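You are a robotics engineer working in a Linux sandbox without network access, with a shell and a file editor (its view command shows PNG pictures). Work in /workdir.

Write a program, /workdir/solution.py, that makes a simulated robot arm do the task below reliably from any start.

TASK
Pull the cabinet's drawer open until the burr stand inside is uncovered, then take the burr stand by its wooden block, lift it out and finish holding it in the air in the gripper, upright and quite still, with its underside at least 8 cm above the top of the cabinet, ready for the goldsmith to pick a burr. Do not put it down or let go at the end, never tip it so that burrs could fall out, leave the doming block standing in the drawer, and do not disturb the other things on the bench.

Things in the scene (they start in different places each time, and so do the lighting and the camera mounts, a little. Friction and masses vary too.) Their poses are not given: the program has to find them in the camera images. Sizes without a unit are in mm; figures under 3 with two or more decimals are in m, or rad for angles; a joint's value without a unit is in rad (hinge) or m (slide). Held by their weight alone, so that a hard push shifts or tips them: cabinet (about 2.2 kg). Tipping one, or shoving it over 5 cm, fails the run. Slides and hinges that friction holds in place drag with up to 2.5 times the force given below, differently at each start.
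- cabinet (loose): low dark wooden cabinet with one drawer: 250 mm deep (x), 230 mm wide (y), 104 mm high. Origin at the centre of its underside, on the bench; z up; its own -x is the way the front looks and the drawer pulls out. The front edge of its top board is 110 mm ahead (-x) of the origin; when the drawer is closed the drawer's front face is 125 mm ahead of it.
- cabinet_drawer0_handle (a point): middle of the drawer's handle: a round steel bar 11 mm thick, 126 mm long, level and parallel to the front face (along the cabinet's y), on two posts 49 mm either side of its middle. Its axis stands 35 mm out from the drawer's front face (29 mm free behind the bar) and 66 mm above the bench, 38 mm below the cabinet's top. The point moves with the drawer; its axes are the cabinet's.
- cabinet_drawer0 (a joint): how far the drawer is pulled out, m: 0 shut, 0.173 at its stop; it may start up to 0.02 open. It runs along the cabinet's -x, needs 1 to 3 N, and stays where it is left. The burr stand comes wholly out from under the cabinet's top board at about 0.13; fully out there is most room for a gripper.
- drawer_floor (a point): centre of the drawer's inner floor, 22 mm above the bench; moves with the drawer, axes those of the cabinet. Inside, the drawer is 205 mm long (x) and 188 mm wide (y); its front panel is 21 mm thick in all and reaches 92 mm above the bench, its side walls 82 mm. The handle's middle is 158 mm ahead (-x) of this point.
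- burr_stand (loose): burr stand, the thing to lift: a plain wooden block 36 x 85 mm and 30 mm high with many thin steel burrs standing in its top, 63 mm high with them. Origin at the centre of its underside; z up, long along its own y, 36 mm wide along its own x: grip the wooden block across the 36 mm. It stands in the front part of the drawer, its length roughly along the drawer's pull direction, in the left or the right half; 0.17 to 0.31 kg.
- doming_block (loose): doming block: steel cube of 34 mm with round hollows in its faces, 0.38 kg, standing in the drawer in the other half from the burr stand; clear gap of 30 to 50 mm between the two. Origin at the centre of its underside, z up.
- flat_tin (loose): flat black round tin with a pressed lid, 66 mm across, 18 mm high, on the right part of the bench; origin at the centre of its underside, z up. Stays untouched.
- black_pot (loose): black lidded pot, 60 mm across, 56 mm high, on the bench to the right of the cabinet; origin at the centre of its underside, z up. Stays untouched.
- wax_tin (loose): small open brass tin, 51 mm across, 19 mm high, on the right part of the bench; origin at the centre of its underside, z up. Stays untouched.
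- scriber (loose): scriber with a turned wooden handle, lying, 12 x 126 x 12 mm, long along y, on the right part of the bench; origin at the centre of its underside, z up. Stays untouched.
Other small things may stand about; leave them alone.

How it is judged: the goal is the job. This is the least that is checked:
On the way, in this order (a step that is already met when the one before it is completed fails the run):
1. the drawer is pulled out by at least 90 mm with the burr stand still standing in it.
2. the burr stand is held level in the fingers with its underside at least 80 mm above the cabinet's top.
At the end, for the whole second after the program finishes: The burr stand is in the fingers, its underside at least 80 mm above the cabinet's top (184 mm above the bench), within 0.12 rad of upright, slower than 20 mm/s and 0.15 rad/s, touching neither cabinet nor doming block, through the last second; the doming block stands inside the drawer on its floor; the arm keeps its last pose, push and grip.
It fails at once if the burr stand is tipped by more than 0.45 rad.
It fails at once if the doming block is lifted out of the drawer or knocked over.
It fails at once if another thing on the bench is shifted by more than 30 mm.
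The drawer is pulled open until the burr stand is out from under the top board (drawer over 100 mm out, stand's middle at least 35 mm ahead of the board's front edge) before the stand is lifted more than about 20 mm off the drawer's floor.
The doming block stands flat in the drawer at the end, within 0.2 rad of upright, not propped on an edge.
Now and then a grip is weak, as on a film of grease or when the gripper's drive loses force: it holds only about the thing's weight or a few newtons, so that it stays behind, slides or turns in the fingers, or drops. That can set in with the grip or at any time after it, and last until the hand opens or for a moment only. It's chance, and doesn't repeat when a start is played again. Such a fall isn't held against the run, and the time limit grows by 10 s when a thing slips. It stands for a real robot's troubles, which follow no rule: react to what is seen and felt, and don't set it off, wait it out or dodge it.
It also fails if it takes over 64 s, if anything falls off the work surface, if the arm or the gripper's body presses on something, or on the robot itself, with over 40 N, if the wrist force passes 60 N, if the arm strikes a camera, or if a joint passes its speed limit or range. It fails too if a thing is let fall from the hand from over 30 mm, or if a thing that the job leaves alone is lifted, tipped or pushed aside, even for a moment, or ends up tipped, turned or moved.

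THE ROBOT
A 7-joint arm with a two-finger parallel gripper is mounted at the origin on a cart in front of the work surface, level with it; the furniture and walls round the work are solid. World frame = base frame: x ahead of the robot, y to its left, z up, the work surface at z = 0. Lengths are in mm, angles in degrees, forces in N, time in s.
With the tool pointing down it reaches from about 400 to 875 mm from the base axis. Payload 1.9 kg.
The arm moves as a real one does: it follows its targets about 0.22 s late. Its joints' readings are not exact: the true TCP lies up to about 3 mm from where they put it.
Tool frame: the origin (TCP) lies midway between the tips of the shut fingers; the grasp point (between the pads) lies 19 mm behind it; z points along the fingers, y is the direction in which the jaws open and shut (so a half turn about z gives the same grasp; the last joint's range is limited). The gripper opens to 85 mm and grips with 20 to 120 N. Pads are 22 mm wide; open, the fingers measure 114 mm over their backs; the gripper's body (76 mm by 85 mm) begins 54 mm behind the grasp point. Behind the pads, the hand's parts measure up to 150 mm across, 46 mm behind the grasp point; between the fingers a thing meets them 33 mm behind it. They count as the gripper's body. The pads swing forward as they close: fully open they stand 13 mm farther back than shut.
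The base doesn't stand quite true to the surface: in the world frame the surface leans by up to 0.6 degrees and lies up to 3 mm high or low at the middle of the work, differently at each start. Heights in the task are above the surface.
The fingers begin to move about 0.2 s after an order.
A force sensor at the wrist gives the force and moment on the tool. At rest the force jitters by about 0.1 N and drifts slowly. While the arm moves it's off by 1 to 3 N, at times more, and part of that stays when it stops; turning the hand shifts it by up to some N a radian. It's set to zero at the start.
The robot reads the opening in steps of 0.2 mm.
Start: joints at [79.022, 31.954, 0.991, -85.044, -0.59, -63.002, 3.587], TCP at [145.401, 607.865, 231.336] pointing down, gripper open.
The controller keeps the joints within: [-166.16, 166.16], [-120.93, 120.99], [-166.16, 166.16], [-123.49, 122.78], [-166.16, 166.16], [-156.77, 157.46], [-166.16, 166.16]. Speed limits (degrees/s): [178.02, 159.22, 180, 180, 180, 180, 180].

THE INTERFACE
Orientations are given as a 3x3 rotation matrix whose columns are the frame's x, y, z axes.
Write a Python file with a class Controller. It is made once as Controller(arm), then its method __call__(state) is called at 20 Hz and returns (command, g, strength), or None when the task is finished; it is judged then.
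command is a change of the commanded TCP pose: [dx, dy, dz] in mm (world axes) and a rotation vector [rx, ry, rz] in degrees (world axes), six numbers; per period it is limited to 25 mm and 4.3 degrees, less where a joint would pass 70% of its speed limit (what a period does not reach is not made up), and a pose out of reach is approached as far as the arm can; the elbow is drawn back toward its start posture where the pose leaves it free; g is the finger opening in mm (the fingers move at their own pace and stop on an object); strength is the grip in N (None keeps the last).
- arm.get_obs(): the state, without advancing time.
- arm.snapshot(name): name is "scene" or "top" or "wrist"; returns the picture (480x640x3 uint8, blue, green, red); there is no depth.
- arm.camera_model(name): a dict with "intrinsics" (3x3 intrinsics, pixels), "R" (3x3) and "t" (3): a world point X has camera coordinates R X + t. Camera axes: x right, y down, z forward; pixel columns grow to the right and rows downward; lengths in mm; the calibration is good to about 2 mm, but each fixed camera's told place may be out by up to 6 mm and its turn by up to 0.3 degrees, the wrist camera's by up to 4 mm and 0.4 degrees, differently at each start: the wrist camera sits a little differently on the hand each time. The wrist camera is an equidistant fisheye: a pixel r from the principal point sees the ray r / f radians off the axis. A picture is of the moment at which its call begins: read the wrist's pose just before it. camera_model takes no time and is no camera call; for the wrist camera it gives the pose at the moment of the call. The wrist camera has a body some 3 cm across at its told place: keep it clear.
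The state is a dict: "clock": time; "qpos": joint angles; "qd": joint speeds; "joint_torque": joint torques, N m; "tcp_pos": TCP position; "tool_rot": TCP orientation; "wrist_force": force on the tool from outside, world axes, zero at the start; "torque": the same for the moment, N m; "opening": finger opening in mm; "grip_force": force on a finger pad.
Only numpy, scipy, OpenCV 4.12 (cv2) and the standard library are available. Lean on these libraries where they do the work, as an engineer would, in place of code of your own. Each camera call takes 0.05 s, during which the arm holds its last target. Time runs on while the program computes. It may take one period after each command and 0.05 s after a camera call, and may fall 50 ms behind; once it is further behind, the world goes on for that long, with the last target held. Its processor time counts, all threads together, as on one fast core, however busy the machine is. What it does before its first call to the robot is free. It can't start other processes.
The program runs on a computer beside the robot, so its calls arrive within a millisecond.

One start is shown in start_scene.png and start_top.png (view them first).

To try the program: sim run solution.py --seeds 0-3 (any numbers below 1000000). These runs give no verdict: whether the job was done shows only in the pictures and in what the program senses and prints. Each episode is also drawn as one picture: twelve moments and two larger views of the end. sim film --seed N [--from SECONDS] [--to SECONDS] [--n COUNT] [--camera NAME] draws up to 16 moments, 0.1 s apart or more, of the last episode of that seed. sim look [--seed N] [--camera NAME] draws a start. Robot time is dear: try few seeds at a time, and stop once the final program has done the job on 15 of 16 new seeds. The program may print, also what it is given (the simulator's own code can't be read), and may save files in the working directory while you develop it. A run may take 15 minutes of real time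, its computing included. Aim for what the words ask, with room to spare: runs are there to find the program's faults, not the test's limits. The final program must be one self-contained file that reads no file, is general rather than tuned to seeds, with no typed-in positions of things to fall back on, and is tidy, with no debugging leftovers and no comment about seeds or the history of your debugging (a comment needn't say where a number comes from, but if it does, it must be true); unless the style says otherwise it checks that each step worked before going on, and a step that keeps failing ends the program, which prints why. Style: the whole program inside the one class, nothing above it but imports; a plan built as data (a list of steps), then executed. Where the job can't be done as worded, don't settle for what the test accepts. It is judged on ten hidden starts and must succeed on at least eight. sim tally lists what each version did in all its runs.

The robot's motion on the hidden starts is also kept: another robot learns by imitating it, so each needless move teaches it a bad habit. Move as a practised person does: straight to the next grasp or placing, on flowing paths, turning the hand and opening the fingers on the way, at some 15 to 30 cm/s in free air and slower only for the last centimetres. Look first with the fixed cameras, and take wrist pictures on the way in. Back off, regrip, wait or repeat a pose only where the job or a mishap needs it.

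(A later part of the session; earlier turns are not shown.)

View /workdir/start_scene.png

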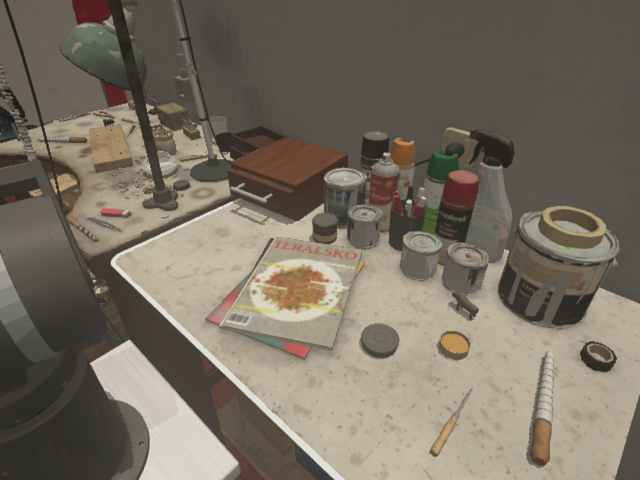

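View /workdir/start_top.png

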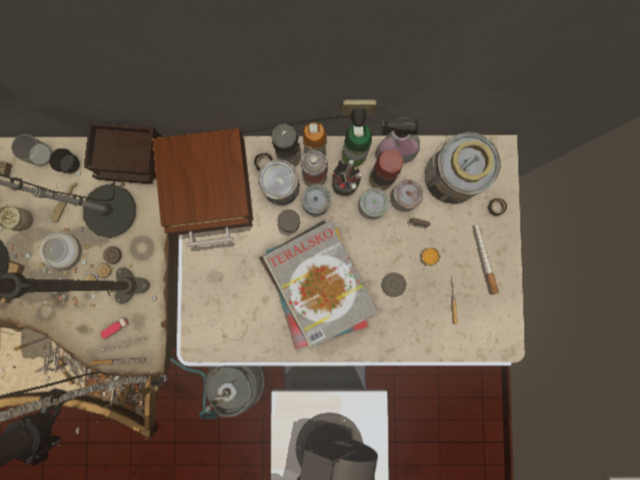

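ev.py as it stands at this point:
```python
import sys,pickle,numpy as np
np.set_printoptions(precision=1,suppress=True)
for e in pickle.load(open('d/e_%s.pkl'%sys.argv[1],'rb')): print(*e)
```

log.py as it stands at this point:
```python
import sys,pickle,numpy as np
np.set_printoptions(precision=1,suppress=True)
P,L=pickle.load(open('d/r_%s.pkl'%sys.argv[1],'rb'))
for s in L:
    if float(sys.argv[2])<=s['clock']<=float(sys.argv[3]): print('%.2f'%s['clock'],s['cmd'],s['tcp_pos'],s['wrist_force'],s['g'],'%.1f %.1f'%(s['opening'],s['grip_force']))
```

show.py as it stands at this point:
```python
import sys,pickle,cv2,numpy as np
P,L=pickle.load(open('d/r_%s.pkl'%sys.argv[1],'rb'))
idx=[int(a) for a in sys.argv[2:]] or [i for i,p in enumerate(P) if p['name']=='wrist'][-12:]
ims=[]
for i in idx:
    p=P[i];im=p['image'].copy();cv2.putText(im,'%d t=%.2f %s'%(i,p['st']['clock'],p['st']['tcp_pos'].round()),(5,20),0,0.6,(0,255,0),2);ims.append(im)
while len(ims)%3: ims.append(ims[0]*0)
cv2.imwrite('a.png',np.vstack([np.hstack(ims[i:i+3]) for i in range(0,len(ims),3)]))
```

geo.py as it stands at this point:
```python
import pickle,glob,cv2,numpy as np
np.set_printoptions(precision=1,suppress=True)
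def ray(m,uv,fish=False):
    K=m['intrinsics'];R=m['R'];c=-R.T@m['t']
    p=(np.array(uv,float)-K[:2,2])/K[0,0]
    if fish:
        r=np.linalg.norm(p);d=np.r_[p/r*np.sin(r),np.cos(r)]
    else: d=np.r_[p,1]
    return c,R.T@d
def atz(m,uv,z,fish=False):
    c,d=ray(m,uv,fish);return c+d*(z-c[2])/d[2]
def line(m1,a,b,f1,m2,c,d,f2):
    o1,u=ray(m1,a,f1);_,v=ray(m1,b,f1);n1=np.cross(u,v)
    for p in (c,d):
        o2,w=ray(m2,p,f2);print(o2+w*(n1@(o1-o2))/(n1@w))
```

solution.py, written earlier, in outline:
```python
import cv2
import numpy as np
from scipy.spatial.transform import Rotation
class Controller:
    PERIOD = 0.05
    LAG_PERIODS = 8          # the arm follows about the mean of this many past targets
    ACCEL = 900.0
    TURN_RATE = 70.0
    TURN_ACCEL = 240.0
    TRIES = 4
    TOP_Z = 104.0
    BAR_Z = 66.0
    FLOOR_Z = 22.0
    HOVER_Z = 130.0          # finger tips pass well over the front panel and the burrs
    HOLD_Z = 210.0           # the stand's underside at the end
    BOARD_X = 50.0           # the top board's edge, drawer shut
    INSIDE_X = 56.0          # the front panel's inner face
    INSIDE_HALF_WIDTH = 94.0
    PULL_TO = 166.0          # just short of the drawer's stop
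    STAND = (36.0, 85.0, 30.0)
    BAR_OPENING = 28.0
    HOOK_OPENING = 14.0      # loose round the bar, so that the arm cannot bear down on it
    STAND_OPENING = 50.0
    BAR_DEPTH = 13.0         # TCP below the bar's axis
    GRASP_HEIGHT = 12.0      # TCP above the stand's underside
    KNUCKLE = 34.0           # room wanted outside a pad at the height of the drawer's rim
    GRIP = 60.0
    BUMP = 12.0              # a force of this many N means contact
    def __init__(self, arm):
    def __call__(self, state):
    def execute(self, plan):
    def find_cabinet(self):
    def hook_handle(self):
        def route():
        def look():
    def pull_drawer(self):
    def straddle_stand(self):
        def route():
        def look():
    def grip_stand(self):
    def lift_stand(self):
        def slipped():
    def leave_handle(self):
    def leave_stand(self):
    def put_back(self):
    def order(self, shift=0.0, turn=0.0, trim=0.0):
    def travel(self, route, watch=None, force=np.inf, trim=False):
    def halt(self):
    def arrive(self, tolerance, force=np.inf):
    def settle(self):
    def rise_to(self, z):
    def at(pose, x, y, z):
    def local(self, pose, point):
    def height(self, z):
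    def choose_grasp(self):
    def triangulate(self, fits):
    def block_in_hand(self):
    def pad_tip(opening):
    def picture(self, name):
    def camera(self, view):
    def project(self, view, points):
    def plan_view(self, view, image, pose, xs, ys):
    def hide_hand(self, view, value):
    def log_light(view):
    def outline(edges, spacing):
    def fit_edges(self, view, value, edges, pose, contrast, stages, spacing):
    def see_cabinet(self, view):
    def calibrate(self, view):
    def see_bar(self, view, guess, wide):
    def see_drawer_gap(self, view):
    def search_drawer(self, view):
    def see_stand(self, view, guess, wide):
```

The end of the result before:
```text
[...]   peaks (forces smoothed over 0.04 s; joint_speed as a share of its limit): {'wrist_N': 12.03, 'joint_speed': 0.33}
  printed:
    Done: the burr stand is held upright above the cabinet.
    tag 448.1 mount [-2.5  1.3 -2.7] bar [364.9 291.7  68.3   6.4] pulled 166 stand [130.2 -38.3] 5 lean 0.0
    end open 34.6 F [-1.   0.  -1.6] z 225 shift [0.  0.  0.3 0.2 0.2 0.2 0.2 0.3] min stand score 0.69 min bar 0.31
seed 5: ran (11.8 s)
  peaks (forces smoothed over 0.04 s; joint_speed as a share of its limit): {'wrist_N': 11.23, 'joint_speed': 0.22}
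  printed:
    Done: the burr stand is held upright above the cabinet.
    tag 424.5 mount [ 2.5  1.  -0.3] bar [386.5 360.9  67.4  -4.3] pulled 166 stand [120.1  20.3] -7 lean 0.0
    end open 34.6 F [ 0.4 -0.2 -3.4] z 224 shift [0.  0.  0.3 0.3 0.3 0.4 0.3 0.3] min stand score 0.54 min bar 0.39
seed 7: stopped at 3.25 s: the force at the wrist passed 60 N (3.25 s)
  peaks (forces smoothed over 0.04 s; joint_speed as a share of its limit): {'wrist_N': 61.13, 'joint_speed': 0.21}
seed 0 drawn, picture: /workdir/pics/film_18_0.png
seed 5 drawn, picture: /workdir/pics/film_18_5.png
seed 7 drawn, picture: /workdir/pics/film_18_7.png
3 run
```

```bash
cd /workdir; python3 ev.py 424.5; python3 log.py 424.5 2.5 9; python3 show.py 424.5 8 9 10 11 12 13 14 15 16; sim film --seed 7 --from 2.0 --to 3.25 --n 12 --camera wrist
```

View /workdir/pics/film_18_7.png

View /workdir/a.png

```text
1.85 fit120.00 [ 2.5  1.  -0.3  0. ] 0.64
2.1 fit120.00 [ 2.5  1.  -0.3  0. ] 0.63
2.1 fit0.12 [552.1 348.2  66.   -4.3] 0.45
2.1 gap [0.2] 0
2.35 fit0.12 [551.5 347.8  66.   -4.4] 0.39
2.35 gap [0.8] 0
2.6 fit0.12 [550.9 348.5  66.8  -4.3] 0.45
2.6 gap [0.8] 0
2.85 fit0.12 [551.2 348.2  68.   -3.9] 0.41
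2.85 gap [0.8] 0
3.1 fit0.12 [551.3 348.5  67.6  -4.2] 0.43
3.1 gap [0.8] 0
5.2 fit0.12 [392.4 359.8  67.4  -3.8] 0.48
5.1 search [526.5 382.4  23.4 -16.3] 0
6.3 fit0.25 [508.4 375.7  23.4 -11.4] 0.69
6.55 fit0.25 [507.8 375.2  23.4 -12.1] 0.54
6.8 fit0.25 [507.8 372.   23.4 -11.5] 0.54
8.15 shift [0.] 40
8.4 shift [0.] 40
8.65 shift [0.3] 40
8.9 shift [0.3] 40
9.15 shift [0.3] 40
9.4 shift [0.4] 40
9.65 shift [0.3] 40
10.3 shift [0.3] 40
2.50 [528.1 351.2 151.2] [492.2 357.5 178.6] [ 0.1 -0.1  0.6] 28.0 28.1 0.0
2.55 [534.6 350.3 145.5] [498.4 355.7 174.2] [-0.  -0.5  0.1] 28.0 28.1 0.0
2.60 [540.2 349.8 140.8] [504.3 354.1 169.6] [ 0.4 -0.3  0.8] 28.0 28.1 0.0
2.70 [544.1 349.4 134.7] [517.8 352.2 159.1] [0.8 0.  0.3] 28.0 28.1 0.0
2.75 [546.1 349.2 127.3] [523.5 351.2 154. ] [ 0.1 -0.2 -0.5] 28.0 28.1 0.0
2.80 [547.  349.2 119.4] [528.6 350.4 149.5] [ 0.4 -0.3  0.1] 28.0 28.1 0.0
2.85 [548.1 348.9 111.5] [533.5 350.  145.2] [ 0.2 -0.1  0.2] 28.0 28.1 0.0
2.95 [549.  348.6 104. ] [540.9 349.5 134.8] [ 1.1 -0.3  0.2] 28.0 28.1 0.0
3.00 [549.9 348.4  97.8] [543.  349.1 129.4] [ 0.6 -1.1  0.2] 28.0 28.1 0.0
3.05 [550.5 348.3  92.8] [544.7 349.1 124.1] [-0.  -0.6 -0.5] 28.0 28.1 0.0
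3.10 [550.6 348.3  88.3] [546.6 349.3 118.8] [-0.3 -0.   0.3] 28.0 28.1 0.0
3.20 [550.7 348.3  83.8] [550.  349.9 107.9] [ 0.7 -0.8  0.5] 28.0 28.1 0.0
3.25 [550.8 348.3  79.3] [551.2 350.  103.2] [-0.2 -0.2  0.5] 28.0 28.1 0.0
3.30 [550.9 348.3  74.8] [552.5 350.3  99.2] [-0.2 -0.3  1. ] 28.0 28.1 0.0
3.35 [551.  348.3  70.3] [553.8 350.8  95.8] [ 0.2 -0.1  0.3] 28.0 28.1 0.0
3.40 [551.1 348.4  65.8] [554.6 350.9  92. ] [ 0.3 -0.3  0.1] 28.0 28.1 0.0
3.45 [551.2 348.4  61.3] [554.1 350.4  87.6] [-0.5 -0.6  0.2] 28.0 28.1 0.0
3.50 [551.2 348.4  57.3] [553.3 349.6  82.8] [-0.2 -0.6 -0.5] 28.0 28.1 0.0
3.55 [551.3 348.4  54.8] [552.5 349.   77.9] [ 0.2 -0.9  0.1] 28.0 28.1 0.0
3.60 [551.3 348.4  54.4] [551.8 348.4  73.1] [-0.4  0.2 -0.1] 28.0 28.1 0.0
3.65 [551.3 348.4  54.4] [551.2 347.9  68.5] [-0.1  0.4 -0.8] 14.0 28.1 0.0
3.70 [551.3 348.4  54.4] [550.6 347.5  64.4] [ 0.3  0.1 -0.3] 14.0 28.1 0.0
3.75 [551.3 348.4  54.4] [550.1 347.1  61. ] [ 0.  -0.7 -0.5] 14.0 28.1 0.0
3.80 [551.3 348.4  54.4] [549.7 346.8  58.7] [ 0.1 -0.8 -0.4] 14.0 28.1 0.0
3.85 [549.  348.6  54.4] [549.6 346.7  57.3] [-0.2 -0.8 -0.4] 14.0 28.1 0.0
3.90 [544.6 348.9  54.4] [549.6 346.7  56.6] [-0.1 -0.2 -0.4] 14.0 22.1 0.0
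3.95 [537.8 349.4  54.4] [549.6 346.7  56.3] [-0.2 -0.4  0.2] 14.0 15.2 0.0
4.00 [529.9 350.   54.4] [549.5 346.6  55.9] [2.5 0.1 2.1] 14.0 14.0 1.0
4.05 [521.9 350.6  54.4] [548.7 346.   54.8] [4.1 1.1 3.3] 14.0 14.0 1.5
4.10 [513.9 351.2  54.4] [546.1 344.6  52.9] [4.4 0.6 2.8] 14.0 14.0 1.8
4.15 [505.9 351.8  54.4] [541.3 344.2  51.5] [ 4.  -0.4  2. ] 14.0 14.0 1.7
4.20 [497.9 352.4  54.4] [534.8 344.7  51.1] [ 3.4 -3.5  1.4] 14.0 14.0 1.6
4.25 [490.  353.   54.4] [527.5 345.8  51.4] [ 2.7 -1.2 -1.4] 14.0 14.0 1.1
4.30 [482.  353.6  54.4] [520.5 346.9  52.1] [ 2.5 -2.2 -1.6] 14.0 14.0 1.5
4.35 [474.  354.2  54.4] [513.1 348.1  52.7] [ 3.2 -1.3 -1.1] 14.0 14.0 1.3
4.40 [466.  354.8  54.4] [505.5 349.   53.1] [ 3.5 -1.8 -1.4] 14.0 14.0 1.3
4.45 [458.1 355.4  54.4] [497.8 349.7  53.2] [ 3.1 -1.  -1.1] 14.0 14.0 1.3
4.50 [450.1 356.   54.4] [489.9 350.4  53.3] [ 2.5 -1.8 -1.6] 14.0 14.0 1.3
4.55 [442.1 356.6  54.4] [482.  351.   53.3] [ 2.  -3.  -1.6] 14.0 14.0 1.3
4.60 [434.1 357.3  54.4] [474.  351.5  53.3] [ 3.1 -2.4 -1.8] 14.0 14.0 1.3
4.65 [426.1 357.9  54.4] [466.1 352.1  53.3] [ 3.2 -1.7 -1.9] 14.0 14.0 1.3
4.70 [418.2 358.5  54.4] [458.1 352.8  53.3] [ 2.7 -2.5 -1.6] 14.0 14.0 1.3
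4.75 [410.2 359.1  54.4] [450.1 353.4  53.3] [ 2.5 -1.4 -1.4] 14.0 14.0 1.3
4.80 [402.9 359.6  54.4] [442.1 354.   53.4] [ 2.2 -2.2 -2.9] 14.0 14.0 1.3
4.85 [396.8 360.1  54.4] [434.1 354.7  53.4] [ 1.7 -1.4 -2.3] 14.0 14.0 1.3
4.90 [392.  360.4  54.4] [426.2 355.3  53.4] [ 2.3 -1.4 -2.2] 14.0 14.0 1.3
4.95 [388.5 360.7  54.4] [418.3 356.   53.5] [ 1.8 -1.5 -2.1] 14.0 14.0 1.3
5.00 [386.5 360.9  54.4] [410.8 356.7  53.7] [ 1.3 -1.1 -2.3] 14.0 14.0 1.1
5.05 [386.5 360.9  54.4] [404.1 357.4  54. ] [ 1.5 -0.2 -2.3] 14.0 14.0 1.0
5.10 [386.5 360.9  54.4] [398.4 358.1  54.4] [ 1.8  0.2 -1.8] 28.0 14.0 0.9
5.20 [386.5 360.9  54.4] [390.4 359.   55.1] [ 1.3 -0.8 -1.2] 28.0 14.0 0.8
5.30 [386.5 360.9  56.6] [387.  359.3  55.3] [ 2.  -0.6 -1.8] 28.0 14.0 0.9
5.35 [386.5 360.9  61.1] [386.2 359.3  55.2] [ 2.2  0.2 -0.6] 28.0 14.0 0.9
5.40 [386.5 360.9  67.9] [385.5 359.2  55.2] [ 0.2 -0.3 -0.6] 28.0 19.8 0.0
5.45 [386.5 360.9  76.9] [385.2 359.2  55.5] [ 0.3 -0.4 -0.9] 28.0 27.0 0.0
5.50 [386.5 360.9  87.9] [385.6 359.5  56.8] [ 0.8  0.1 -0.7] 28.0 27.9 0.0
5.55 [386.5 360.9  98.5] [384.7 358.7  59.3] [ 1.  -0.2 -1.4] 28.0 28.1 0.0
5.60 [388.2 361.1 107.7] [383.1 357.2  63.3] [ 1.  -0.3 -1.3] 28.0 28.1 0.0
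5.65 [391.5 361.6 115.4] [381.3 355.5  69.1] [-1.2 -1.  -1.6] 28.0 28.1 0.0
5.70 [396.4 362.4 121.5] [380.6 355.1  76.9] [ 0.2 -1.  -0.6] 28.0 28.1 0.0
5.75 [402.8 363.4 125.9] [381.3 356.   85.8] [-0.   0.5 -0. ] 28.0 28.1 0.0
5.80 [410.7 364.6 128.6] [383.2 357.2  94.9] [-0.6 -0.8  0.8] 28.0 28.1 0.0
5.85 [420.  366.  129.6] [386.3 358.5 103.5] [ 0.5 -1.   1.7] 28.0 28.1 0.0
5.90 [429.9 367.5 129.8] [390.4 360.  111. ] [-0.5 -0.6  1. ] 50.0 28.1 0.0
5.95 [439.8 369.  130. ] [395.3 362.  117.1] [-0.9 -0.4  1. ] 50.0 28.1 0.0
6.00 [449.6 370.5 130.1] [401.2 364.3 122.5] [-0.2 -0.6  0.4] 50.0 28.1 0.0
6.05 [459.5 372.1 130.3] [408.6 366.7 127.1] [ 0.4 -0.8  0.4] 50.0 28.1 0.0
6.10 [469.4 373.6 130.4] [416.8 368.7 130.3] [-0.6  0.1  0.4] 50.0 28.1 0.0
6.15 [479.3 375.1 130.6] [425.6 370.3 132.1] [-0.3  0.4  0.2] 50.0 33.9 0.0
6.20 [489.2 376.6 130.8] [434.9 371.4 133.1] [-0.6 -0.4  0.2] 50.0 41.3 0.0
6.25 [498.3 378.  130.9] [444.6 372.  133.6] [-0.3  0.1 -0.2] 50.0 48.6 0.0
6.30 [505.8 379.1 129.5] [454.7 372.4 134.1] [-0.8 -0.3 -0.4] 50.0 50.0 0.0
6.40 [511.6 379.8 126.7] [473.4 375.  134.4] [ 0.6  0.1 -0.4] 50.0 50.0 0.0
6.45 [515.6 380.2 122.5] [480.7 376.6 134.1] [ 0.1  0.2 -0.7] 50.0 50.0 0.0
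6.50 [517.8 380.2 117.2] [487.6 377.5 133.7] [ 1.3 -0.6 -0.2] 50.0 50.0 0.0
6.55 [518.  379.8 110.7] [494.1 378.5 133. ] [-0.  -0.6 -0.2] 50.0 50.0 0.0
6.65 [516.4 379.1 103.5] [506.2 380.7 128.8] [1.6 0.1 0.8] 50.0 50.0 0.0
6.70 [514.7 378.3  96.2] [510.2 381.3 125.3] [0.7 0.6 1.2] 50.0 50.0 0.0
6.75 [513.1 377.6  88.9] [512.2 380.7 121. ] [ 0.8 -0.9  0.6] 50.0 50.0 0.0
6.80 [511.5 376.   82. ] [513.7 380.3 116.1] [-0.3 -1.  -0.4] 50.0 50.0 0.0
6.90 [510.2 374.6  76.2] [518.7 382.6 106.9] [ 1.   0.6 -0.5] 50.0 50.0 0.0
6.95 [509.2 373.5  71.7] [519.3 382.8 102. ] [ 1.1  0.9 -0.5] 50.0 50.0 0.0
7.00 [508.5 372.7  68.4] [518.2 381.7  96.5] [ 0.8  0.2 -0.1] 50.0 50.0 0.0
7.05 [508.4 372.7  65.2] [516.5 380.1  90.7] [ 0.4 -0.   0. ] 50.0 50.0 0.0
7.10 [508.3 372.6  61.9] [514.7 378.2  85.1] [-0.1 -0.4 -0.2] 50.0 50.0 0.0
7.15 [508.3 372.5  58.7] [512.9 376.4  80.1] [-0.7 -0.3 -0.1] 50.0 50.0 0.0
7.20 [508.2 372.5  55.4] [511.5 374.9  75.6] [-0.6  0.1  0.1] 50.0 50.0 0.0
7.25 [508.1 372.4  52.2] [510.5 373.8  71.7] [ 0.1 -0.8  0.5] 50.0 50.0 0.0
7.30 [508.1 372.3  48.9] [509.7 372.9  68.1] [-0.1 -0.4 -0. ] 50.0 50.0 0.0
7.35 [508.  372.3  45.7] [509.  372.3  64.6] [ 0.1 -0.2  0.2] 50.0 50.0 0.0
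7.40 [507.9 372.2  42.4] [508.5 371.9  61.1] [ 0.4 -1.2  0.2] 50.0 50.0 0.0
7.45 [507.9 372.1  39.2] [508.  371.5  57.6] [-0.1 -0.6  0.1] 50.0 50.0 0.0
7.50 [507.8 372.   36.2] [507.6 371.3  54.2] [ 1.  -0.2  0.1] 50.0 50.0 0.0
7.55 [507.8 372.   35.4] [507.3 371.1  50.8] [-0.4 -0.2  0.2] 50.0 50.0 0.0
7.60 [507.8 372.   35.4] [507.1 370.9  47.5] [ 0.1 -0.4 -0.3] 50.0 50.0 0.0
7.65 [507.8 372.   35.4] [506.9 370.8  44.2] [ 0.2 -0.2 -0.3] 50.0 50.0 0.0
7.70 [507.8 372.   35.4] [506.6 370.7  41.4] [ 0.1 -0.7 -0.3] 0.0 50.0 0.0
7.75 [507.8 372.   35.4] [506.5 370.6  39.3] [ 0.  -0.1 -0.4] 0.0 50.0 0.0
7.80 [507.8 372.   35.4] [506.4 370.6  37.9] [-0.1 -0.1 -0. ] 0.0 50.0 0.0
7.85 [507.8 372.   35.4] [506.4 370.7  37.2] [ 0.1 -0.4 -0.5] 0.0 50.0 0.0
7.90 [507.8 372.   35.4] [506.6 370.8  36.9] [ 0.1 -0.  -0.2] 0.0 50.0 0.0
7.95 [507.8 372.   35.4] [506.7 370.8  36.9] [ 0.  -0.1 -0.3] 0.0 44.2 0.0
8.00 [507.8 372.   35.4] [506.7 370.9  36.8] [ 0.3 -0.6  1.7] 0.0 36.8 1.9
8.05 [507.8 372.   35.4] [507.  370.9  36.8] [0.3 0.3 6.7] 0.0 34.6 63.2
8.10 [507.8 372.   37.6] [507.  370.9  36.9] [-1.8 -0.3 12. ] 0.0 34.6 63.8
8.25 [507.8 372.   42.1] [507.1 370.9  36.8] [-2.2 -1.2 11.3] 0.0 34.6 63.8
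8.30 [507.8 372.   47.1] [507.1 370.9  36.8] [-2.2 -1.2 11. ] 0.0 34.6 63.8
8.35 [507.8 372.   52.1] [507.2 370.9  36.8] [-2.1 -1.2 11. ] 0.0 34.6 63.8
8.40 [507.8 372.   57.1] [507.2 370.9  36.8] [-1.9 -1.1  9.4] 0.0 34.6 63.7
8.50 [507.8 372.   64.4] [505.9 370.1  39.3] [ 0.3  0.2 -2.8] 0.0 34.6 62.1
8.55 [507.8 372.   73.4] [505.  369.7  42. ] [ 0.5  0.5 -3.3] 0.0 34.6 62.0
8.60 [507.8 372.   82.4] [504.4 369.3  45.7] [ 0.3  0.7 -2.9] 0.0 34.6 62.0
8.65 [507.8 372.   91.4] [503.6 368.8  50.4] [ 0.5  0.6 -3.6] 0.0 34.6 62.0
8.75 [507.8 372.  100.4] [502.3 367.2  62.8] [ 0.2 -0.8 -3.1] 0.0 34.6 62.0
8.80 [507.8 372.  109.4] [503.2 367.9  70. ] [ 0.6  0.4 -2.7] 0.0 34.6 62.0
8.85 [507.8 372.  118.4] [504.3 368.8  77.2] [ 0.4 -0.2 -2.8] 0.0 34.6 62.1
8.90 [507.8 372.  127.4] [505.  369.4  84.5] [ 0.6 -0.  -2.9] 0.0 34.6 62.1
9.00 [507.8 372.  136.4] [505.8 370.2 100.1] [-0.3 -0.5 -2.3] 0.0 34.6 62.1
picture: /workdir/pics/part_1_7.png
```

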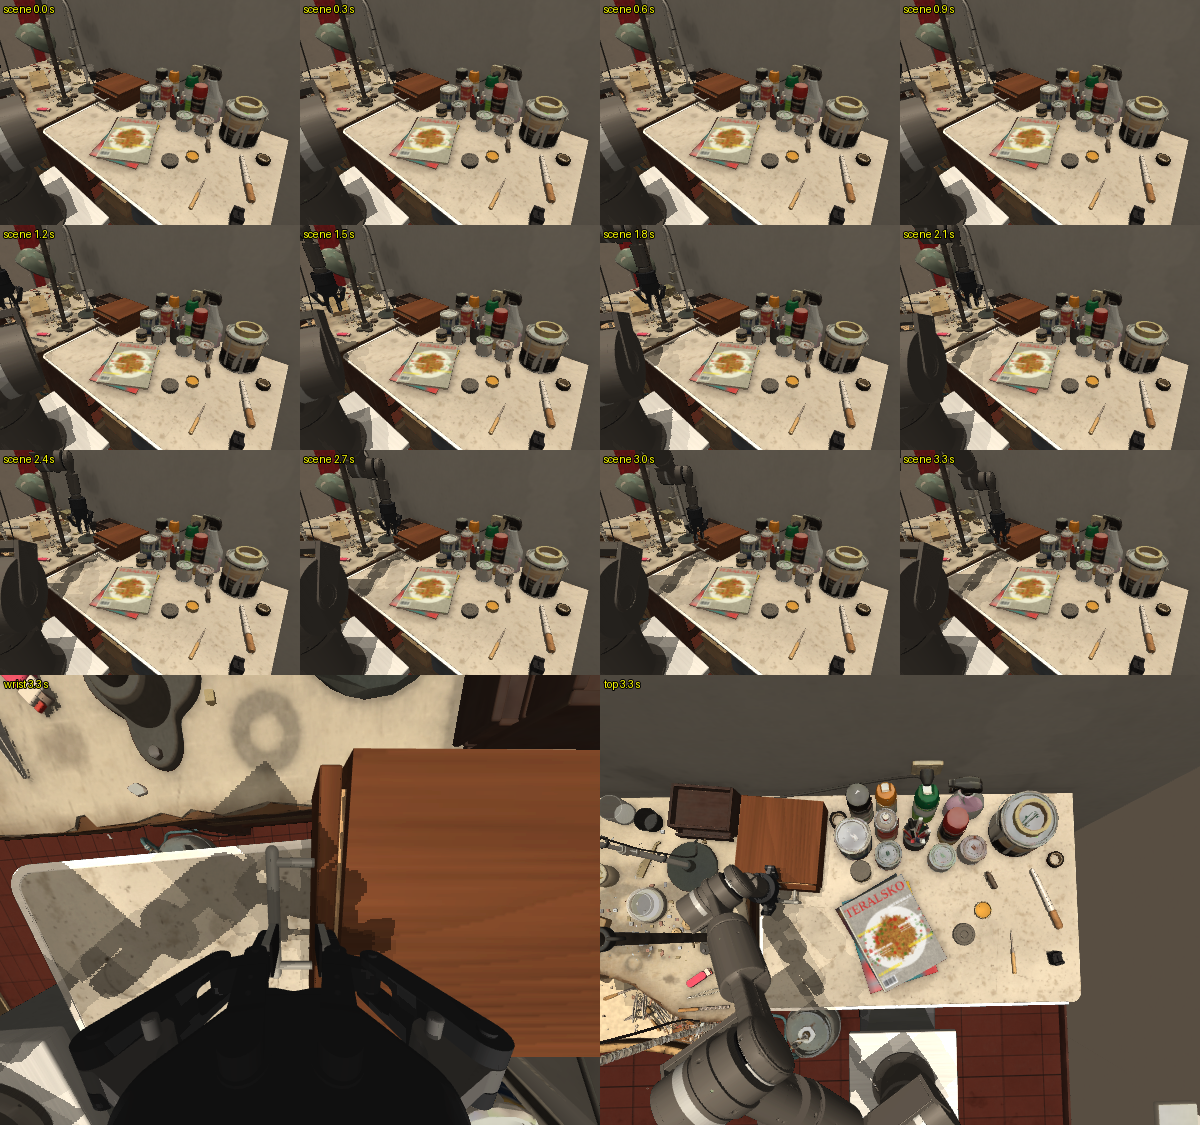

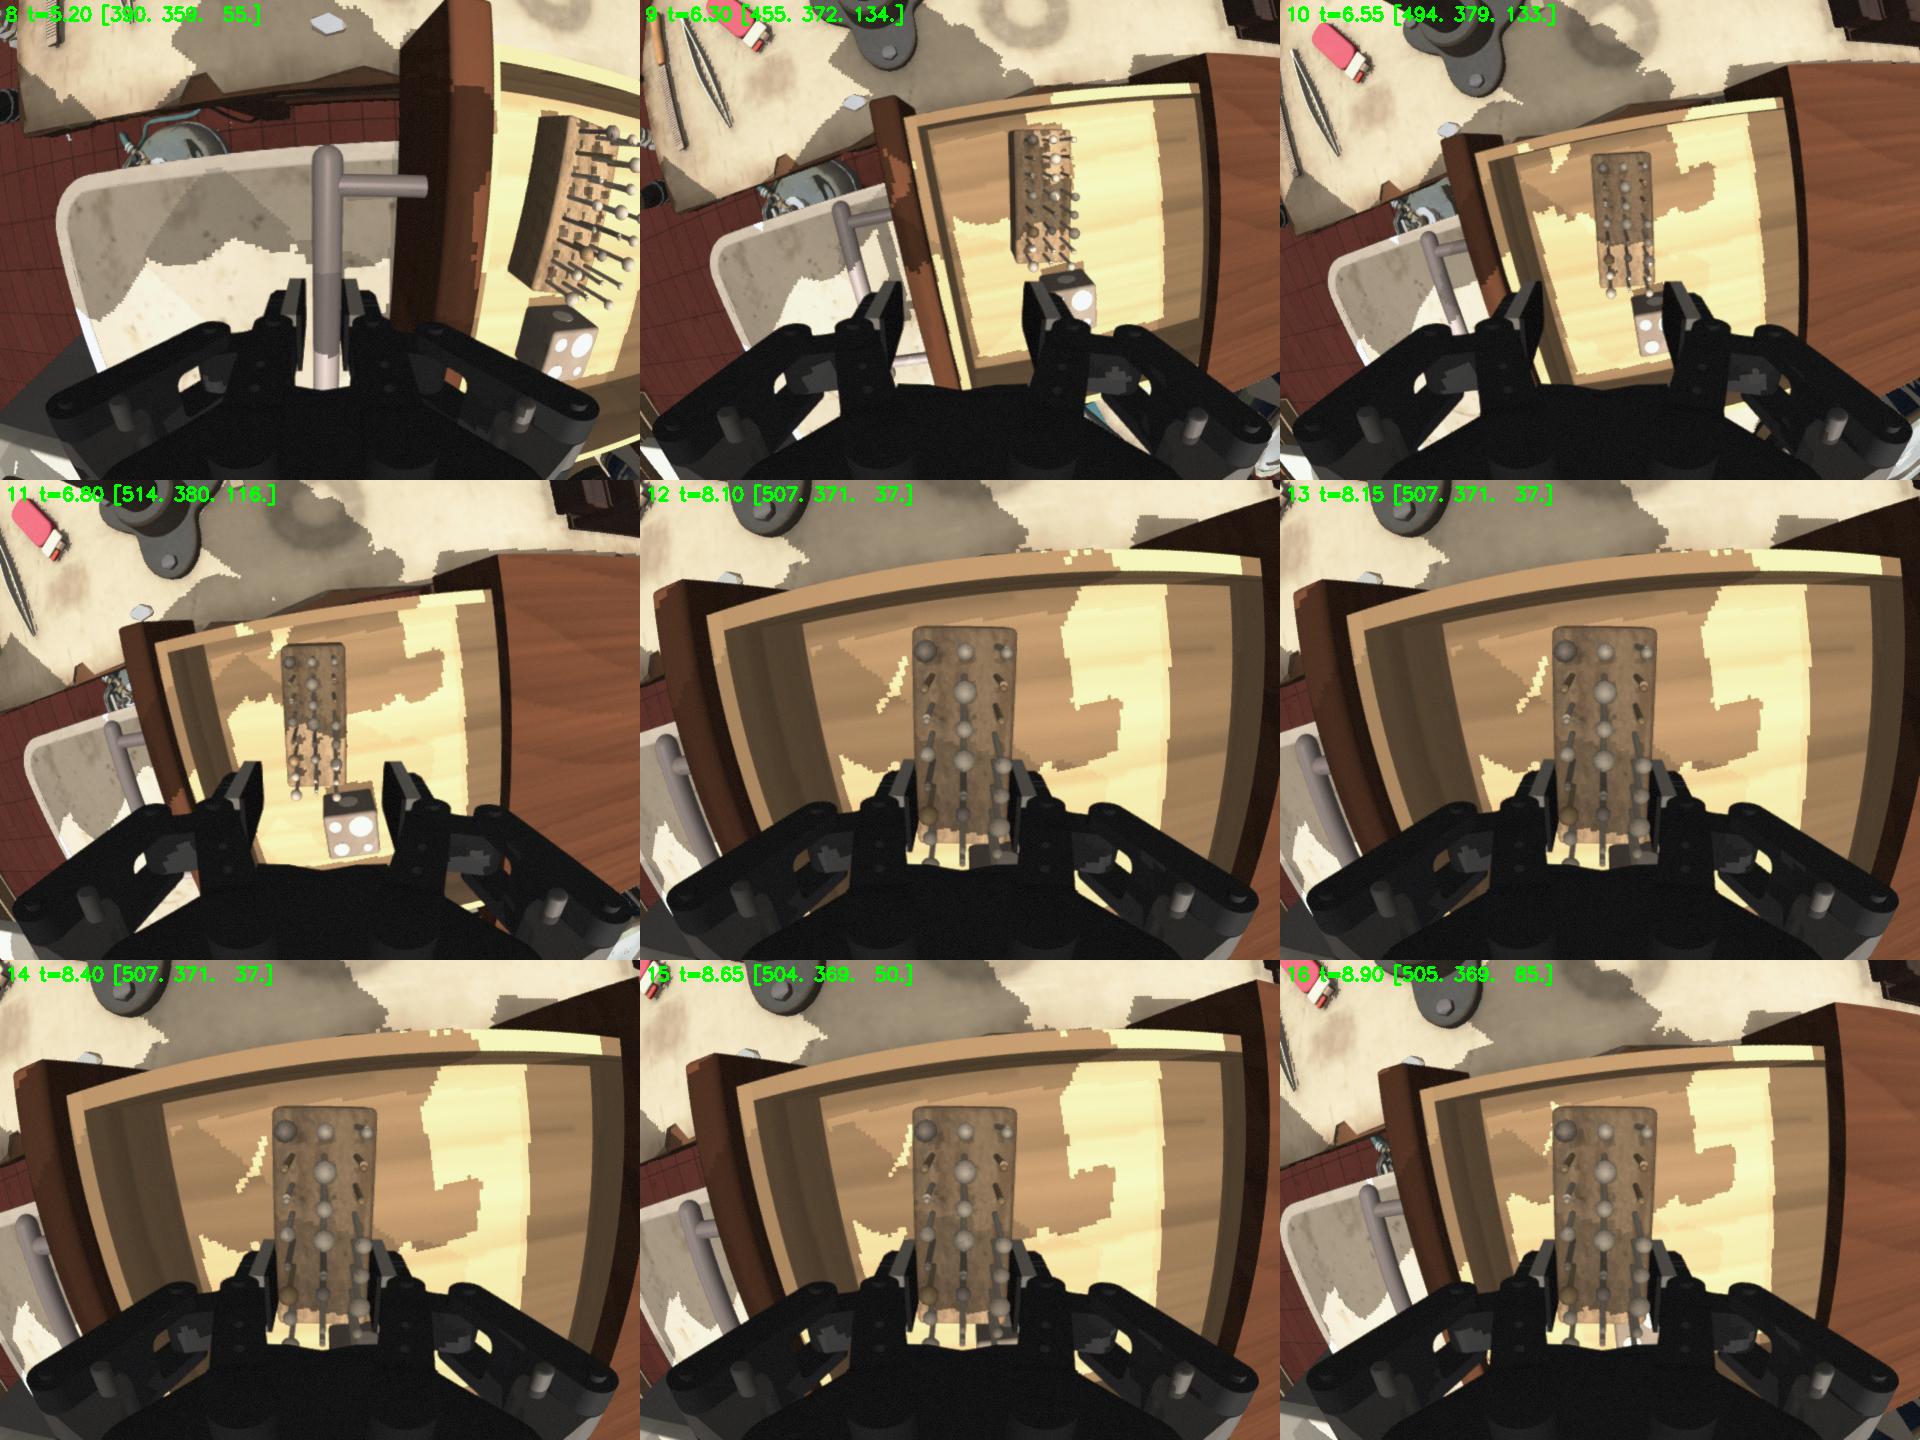

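```bash
cd /workdir; (cat solution.py; sed 's/^        if r is None:/        if st["clock"]>2.85: r=None\n        if r is None:/; /print(.end open/d; s/^            print(.tag.*/            print(tag,np.median(s.mounts,0))/' wrap.txt) > dev2.py; sim run dev2.py --seeds 7,1,2,3,4,8,9,10 | grep -v -e peaks -e drawn -e printed
```

```text
seed 7: ran (4.4 s)
    442.6 [-0.4 -1.1 -2.8]
seed 1: ran (4.4 s)
    459.1 [-2.  -2.7 -2.4]
seed 2: ran (4.4 s)
    431.5 [-3.5  0.6 -0.8]
seed 3: ran (4.4 s)
    435.3 [ 0.1  0.2 -3.3]
seed 4: ran (4.4 s)
    457.9 [0.3 0.1 1.7]
seed 8: ran (4.4 s)
    428.0 [-1.1 -1.4 -2.7]
seed 9: ran (4.4 s)
    431.3 [-0.6  1.6 -2.3]
seed 10: ran (4.4 s)
    446.4 [-2.6 -2.5  0.2]
8 run
```

```bash
cd /workdir; for t in 442.6 459.1 431.5 435.3 457.9 428.0 431.3 446.4; do echo $t; python3 ev.py $t | grep -v fit120| tr '\n' ' '; echo; done; cat > t7.py <<'E'
from geo import *
import solution
c=solution.Controller.__new__(solution.Controller);c.mounts=[]
rows=[]
for tag in '442.6 459.1 431.5 435.3 457.9 428.0 431.3 446.4'.split():
    P,L=pickle.load(open('d/r_%s.pkl'%tag,'rb'))
    fr=P[1]['est']['bar'];r=[]
    for i in (2,4):
        v=P[i];im=cv2.GaussianBlur(v['image'].astype(np.float32),(0,0),.9)+5
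        k=lambda a:cv2.cvtColor(np.clip(a,0,255).astype(np.uint8),8)
        pv=lambda a:c.plan_view(v,a,fr,np.arange(-50,70,.55),np.arange(-90,90,.55))
        b=pv(np.log(im[...,0]/im[...,1]))
        r+=[pv(v['image']),k(200+600*b),k(200+400*pv(np.log(im[...,0]/im[...,2])))]
    rows.append(np.hstack(r))
cv2.imwrite('a.png',np.vstack(rows))
E
python3 t7.py
```

View /workdir/a.png

```text
442.6
2.1 fit0.12 [544.  354.2  66.   -4.6] 0.31 2.1 gap [-0.2] 0 2.35 fit0.12 [549.8 354.   66.   -4.9] 0.28 2.35 gap [-4.8] 0 2.6 fit0.12 [556.7 350.2  56.3  -4.6] 0.29 2.6 gap [-7.2] 0 2.85 fit0.12 [562.  350.4  44.   -4.6] 0.27 2.85 gap [] 0 
459.1
1.85 fit0.12 [530.  326.6  66.    7.2] 0.26 1.85 gap [4.8] 0 2.1 fit0.12 [529.3 326.8  66.    6.4] 0.29 2.1 gap [4.8] 0 2.35 fit0.12 [528.8 327.1  67.5   6.1] 0.27 2.35 gap [5.2] 0 2.6 fit0.12 [529.  327.1  67.4   5.8] 0.22 2.6 gap [5.2] 0 2.85 fit0.12 [529.2 326.8  67.2   6.8] 0.25 2.85 gap [5.8] 0 
431.5
2.1 fit0.12 [524.8 339.   66.    2.2] 0.33 2.1 gap [10.8] 0 2.35 fit0.12 [523.7 338.8  66.    1.9] 0.32 2.35 gap [10.8] 0 2.6 fit0.12 [523.  338.6  67.9   1.6] 0.28 2.6 gap [10.2] 0 2.85 fit0.12 [522.9 339.   69.    1.9] 0.26 2.85 gap [10.2] 0 
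435.3
1.85 fit0.12 [521.1 349.6  66.   -1.8] 0.43 1.85 gap [10.8] 0 2.1 fit0.12 [520.3 349.8  66.   -1.9] 0.35 2.1 gap [11.8] 0 2.35 fit0.12 [519.8 350.2  67.6  -2.2] 0.35 2.35 gap [12.2] 0 2.6 fit0.12 [520.6 350.3  67.9  -2.3] 0.37 2.6 gap [12.2] 0 2.85 fit0.12 [521.4 349.9  66.8  -1.8] 0.33 2.85 gap [12.2] 0 
457.9
2.1 fit0.12 [549.7 362.   66.   -7.7] 0.42 2.1 gap [5.2] 0 2.35 fit0.12 [549.1 361.9  66.   -7.7] 0.43 2.35 gap [5.8] 0 2.6 fit0.12 [548.6 362.1  67.2  -7.9] 0.43 2.6 gap [5.8] 0 2.85 fit0.12 [548.5 362.3  68.   -7.7] 0.44 2.85 gap [5.8] 0 
428.0
1.85 fit0.12 [507.9 334.8  66.    4.1] 0.41 1.85 gap [15.8] 0 2.1 fit0.12 [507.  335.4  66.    3.6] 0.38 2.1 gap [15.8] 0 2.35 fit0.12 [506.  335.2  68.    3.7] 0.35 2.35 gap [15.8] 0 2.6 fit0.12 [506.6 334.9  68.6   4.1] 0.38 2.6 gap [16.2] 0 2.85 fit0.12 [506.6 335.2  67.9   3.6] 0.39 2.85 gap [15.8] 0 
431.3
2.1 fit0.12 [527.5 340.2  66.   -0.5] 0.26 2.1 gap [9.8] 0 2.35 fit0.12 [527.7 340.   66.   -0.7] 0.28 2.35 gap [9.8] 0 2.6 fit0.12 [527.8 339.5  65.5  -0.5] 0.27 2.6 gap [10.2] 0 2.85 fit0.12 [527.5 339.6  65.4  -0.4] 0.25 2.85 gap [10.2] 0 
446.4
1.85 fit0.12 [522.5 319.2  66.    4.6] 0.48 1.85 gap [6.2] 0 2.1 fit0.12 [520.7 318.7  66.    3.6] 0.46 2.1 gap [6.2] 0 2.35 fit0.12 [519.3 319.6  69.    3.5] 0.41 2.35 gap [6.2] 0 2.6 fit0.12 [519.9 319.2  69.9   4.1] 0.37 2.6 gap [6.8] 0 2.85 fit0.12 [520.3 319.2  69.    3.8] 0.36 2.85 gap [6.8] 0
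```

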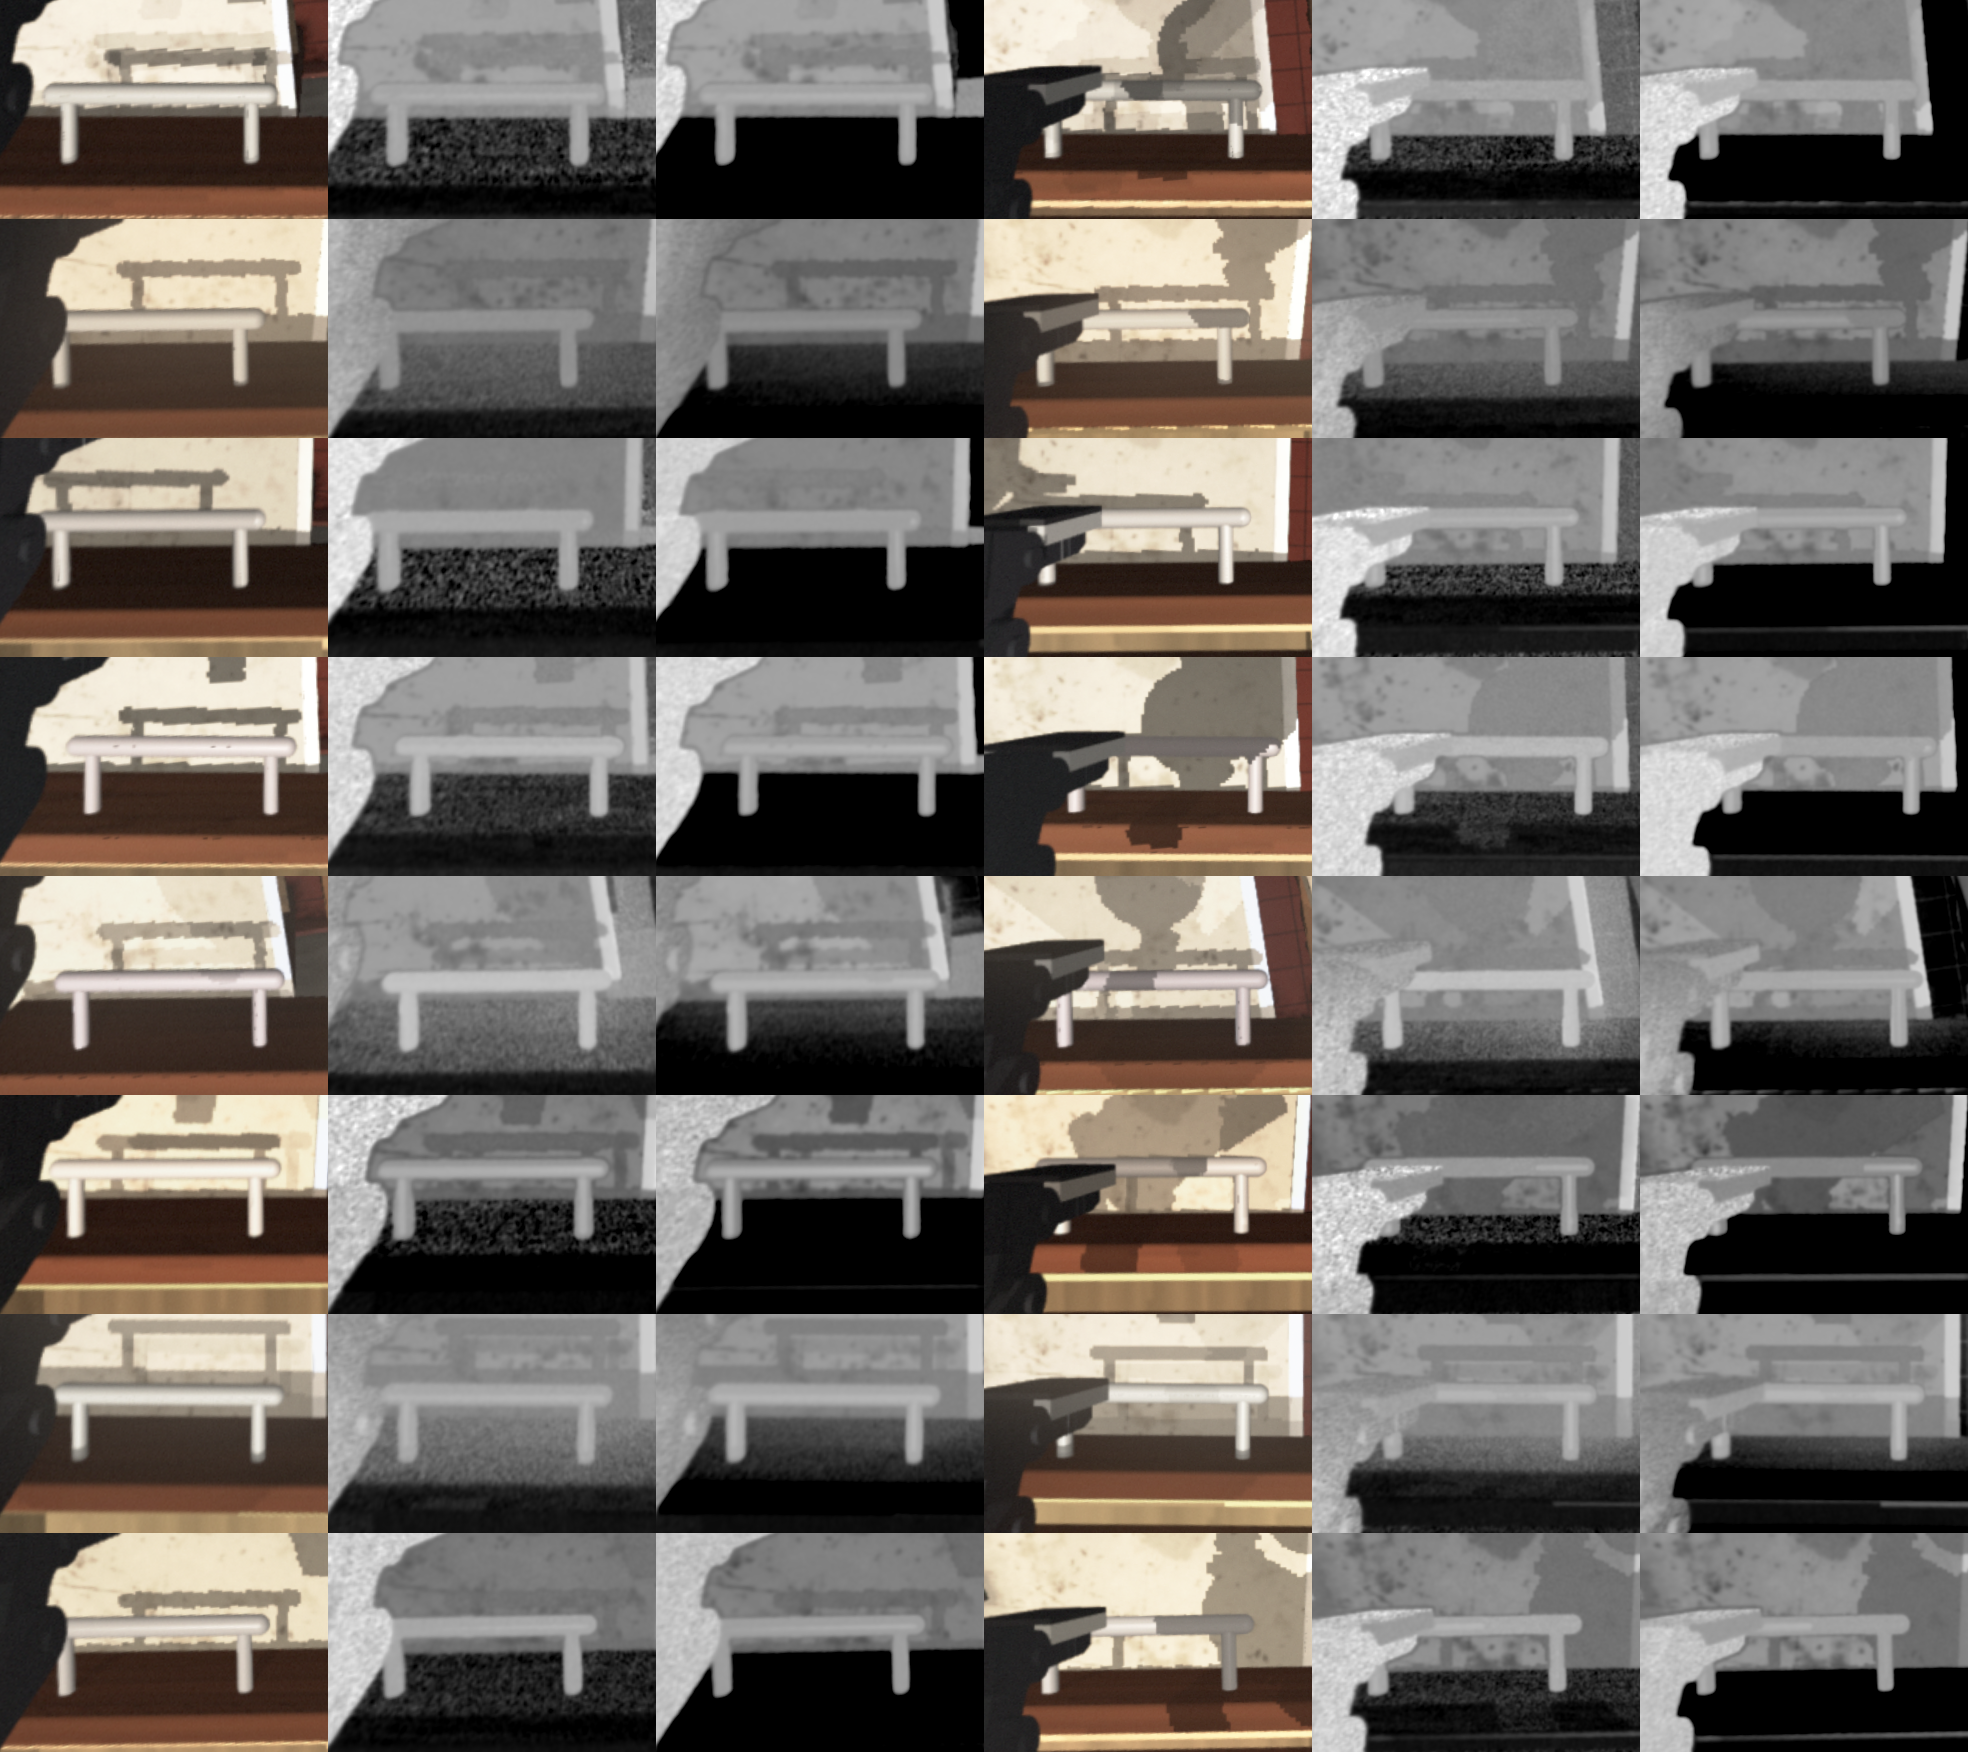

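```bash
cd /workdir; cat > t8.py <<'E'
from geo import *
import solution
c=solution.Controller.__new__(solution.Controller)
zs=np.arange(0,100,1.);xs=np.arange(25,60,.5);acc=np.zeros((len(zs),len(xs)));n=0
for tag in '431.5 435.3 457.9 428.0 431.3 446.4 459.1 448.1 424.5'.split():
    P,L=pickle.load(open('d/r_%s.pkl'%tag,'rb'))
    k=min(6,len(P)-1);b=P[k]['est']['bar'];c.mounts=list(P[k]['est']['mounts'])
    for v in P[1:k+1]:
        if v['name']!='wrist':continue
        l=cv2.GaussianBlur(c.log_light(v),(0,0),.7)
        f=lambda d:np.stack([cv2.remap(l,c.project(v,c.at(b,xs[None,:]+d,y,zs[:,None]-66)),None,1) for y in (0,10,20,30,40)]).mean(0)
        acc+=f(.6)-f(-.6);n+=1
acc/=n
for name,a in (('fall',-acc),('rise',acc)):
    for z in range(0,100,4): print(name,z,xs[a[z].argmax()],'%.2f'%a[z].max(),end=' | ')
    print()
for z in range(84,100,2):
    a=acc[z,:34];print(z,xs[a.argmax()],'%.2f'%a.max(),end=' | ')
E
python3 t8.py
```

```text
fall 0 37.5 0.19 | fall 4 37.0 0.21 | fall 8 36.5 0.26 | fall 12 35.5 0.31 | fall 16 35.0 0.35 | fall 20 34.0 0.35 | fall 24 33.0 0.31 | fall 28 32.5 0.27 | fall 32 32.0 0.25 | fall 36 31.5 0.23 | fall 40 31.0 0.22 | fall 44 30.0 0.21 | fall 48 29.5 0.21 | fall 52 29.0 0.20 | fall 56 28.5 0.20 | fall 60 28.0 0.19 | fall 64 27.0 0.19 | fall 68 26.5 0.19 | fall 72 26.0 0.19 | fall 76 25.5 0.18 | fall 80 25.0 0.18 | fall 84 54.5 0.14 | fall 88 53.0 0.18 | fall 92 51.5 0.16 | fall 96 50.0 0.14 | 
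rise 0 56.0 0.04 | rise 4 54.5 0.04 | rise 8 53.5 0.05 | rise 12 52.5 0.04 | rise 16 51.5 0.05 | rise 20 51.0 0.05 | rise 24 50.0 0.05 | rise 28 49.0 0.05 | rise 32 48.0 0.05 | rise 36 47.5 0.05 | rise 40 46.5 0.06 | rise 44 45.5 0.06 | rise 48 45.0 0.06 | rise 52 59.5 0.07 | rise 56 59.5 0.17 | rise 60 58.5 0.18 | rise 64 57.0 0.18 | rise 68 56.0 0.19 | rise 72 55.0 0.20 | rise 76 54.0 0.22 | rise 80 52.5 0.26 | rise 84 51.0 0.30 | rise 88 50.0 0.34 | rise 92 48.5 0.31 | rise 96 47.0 0.23 | 
84 37.0 0.22 | 86 36.5 0.25 | 88 35.5 0.27 | 90 35.0 0.28 | 92 34.5 0.25 | 94 34.0 0.22 | 96 33.5 0.20 | 98 33.0 0.17 |
```

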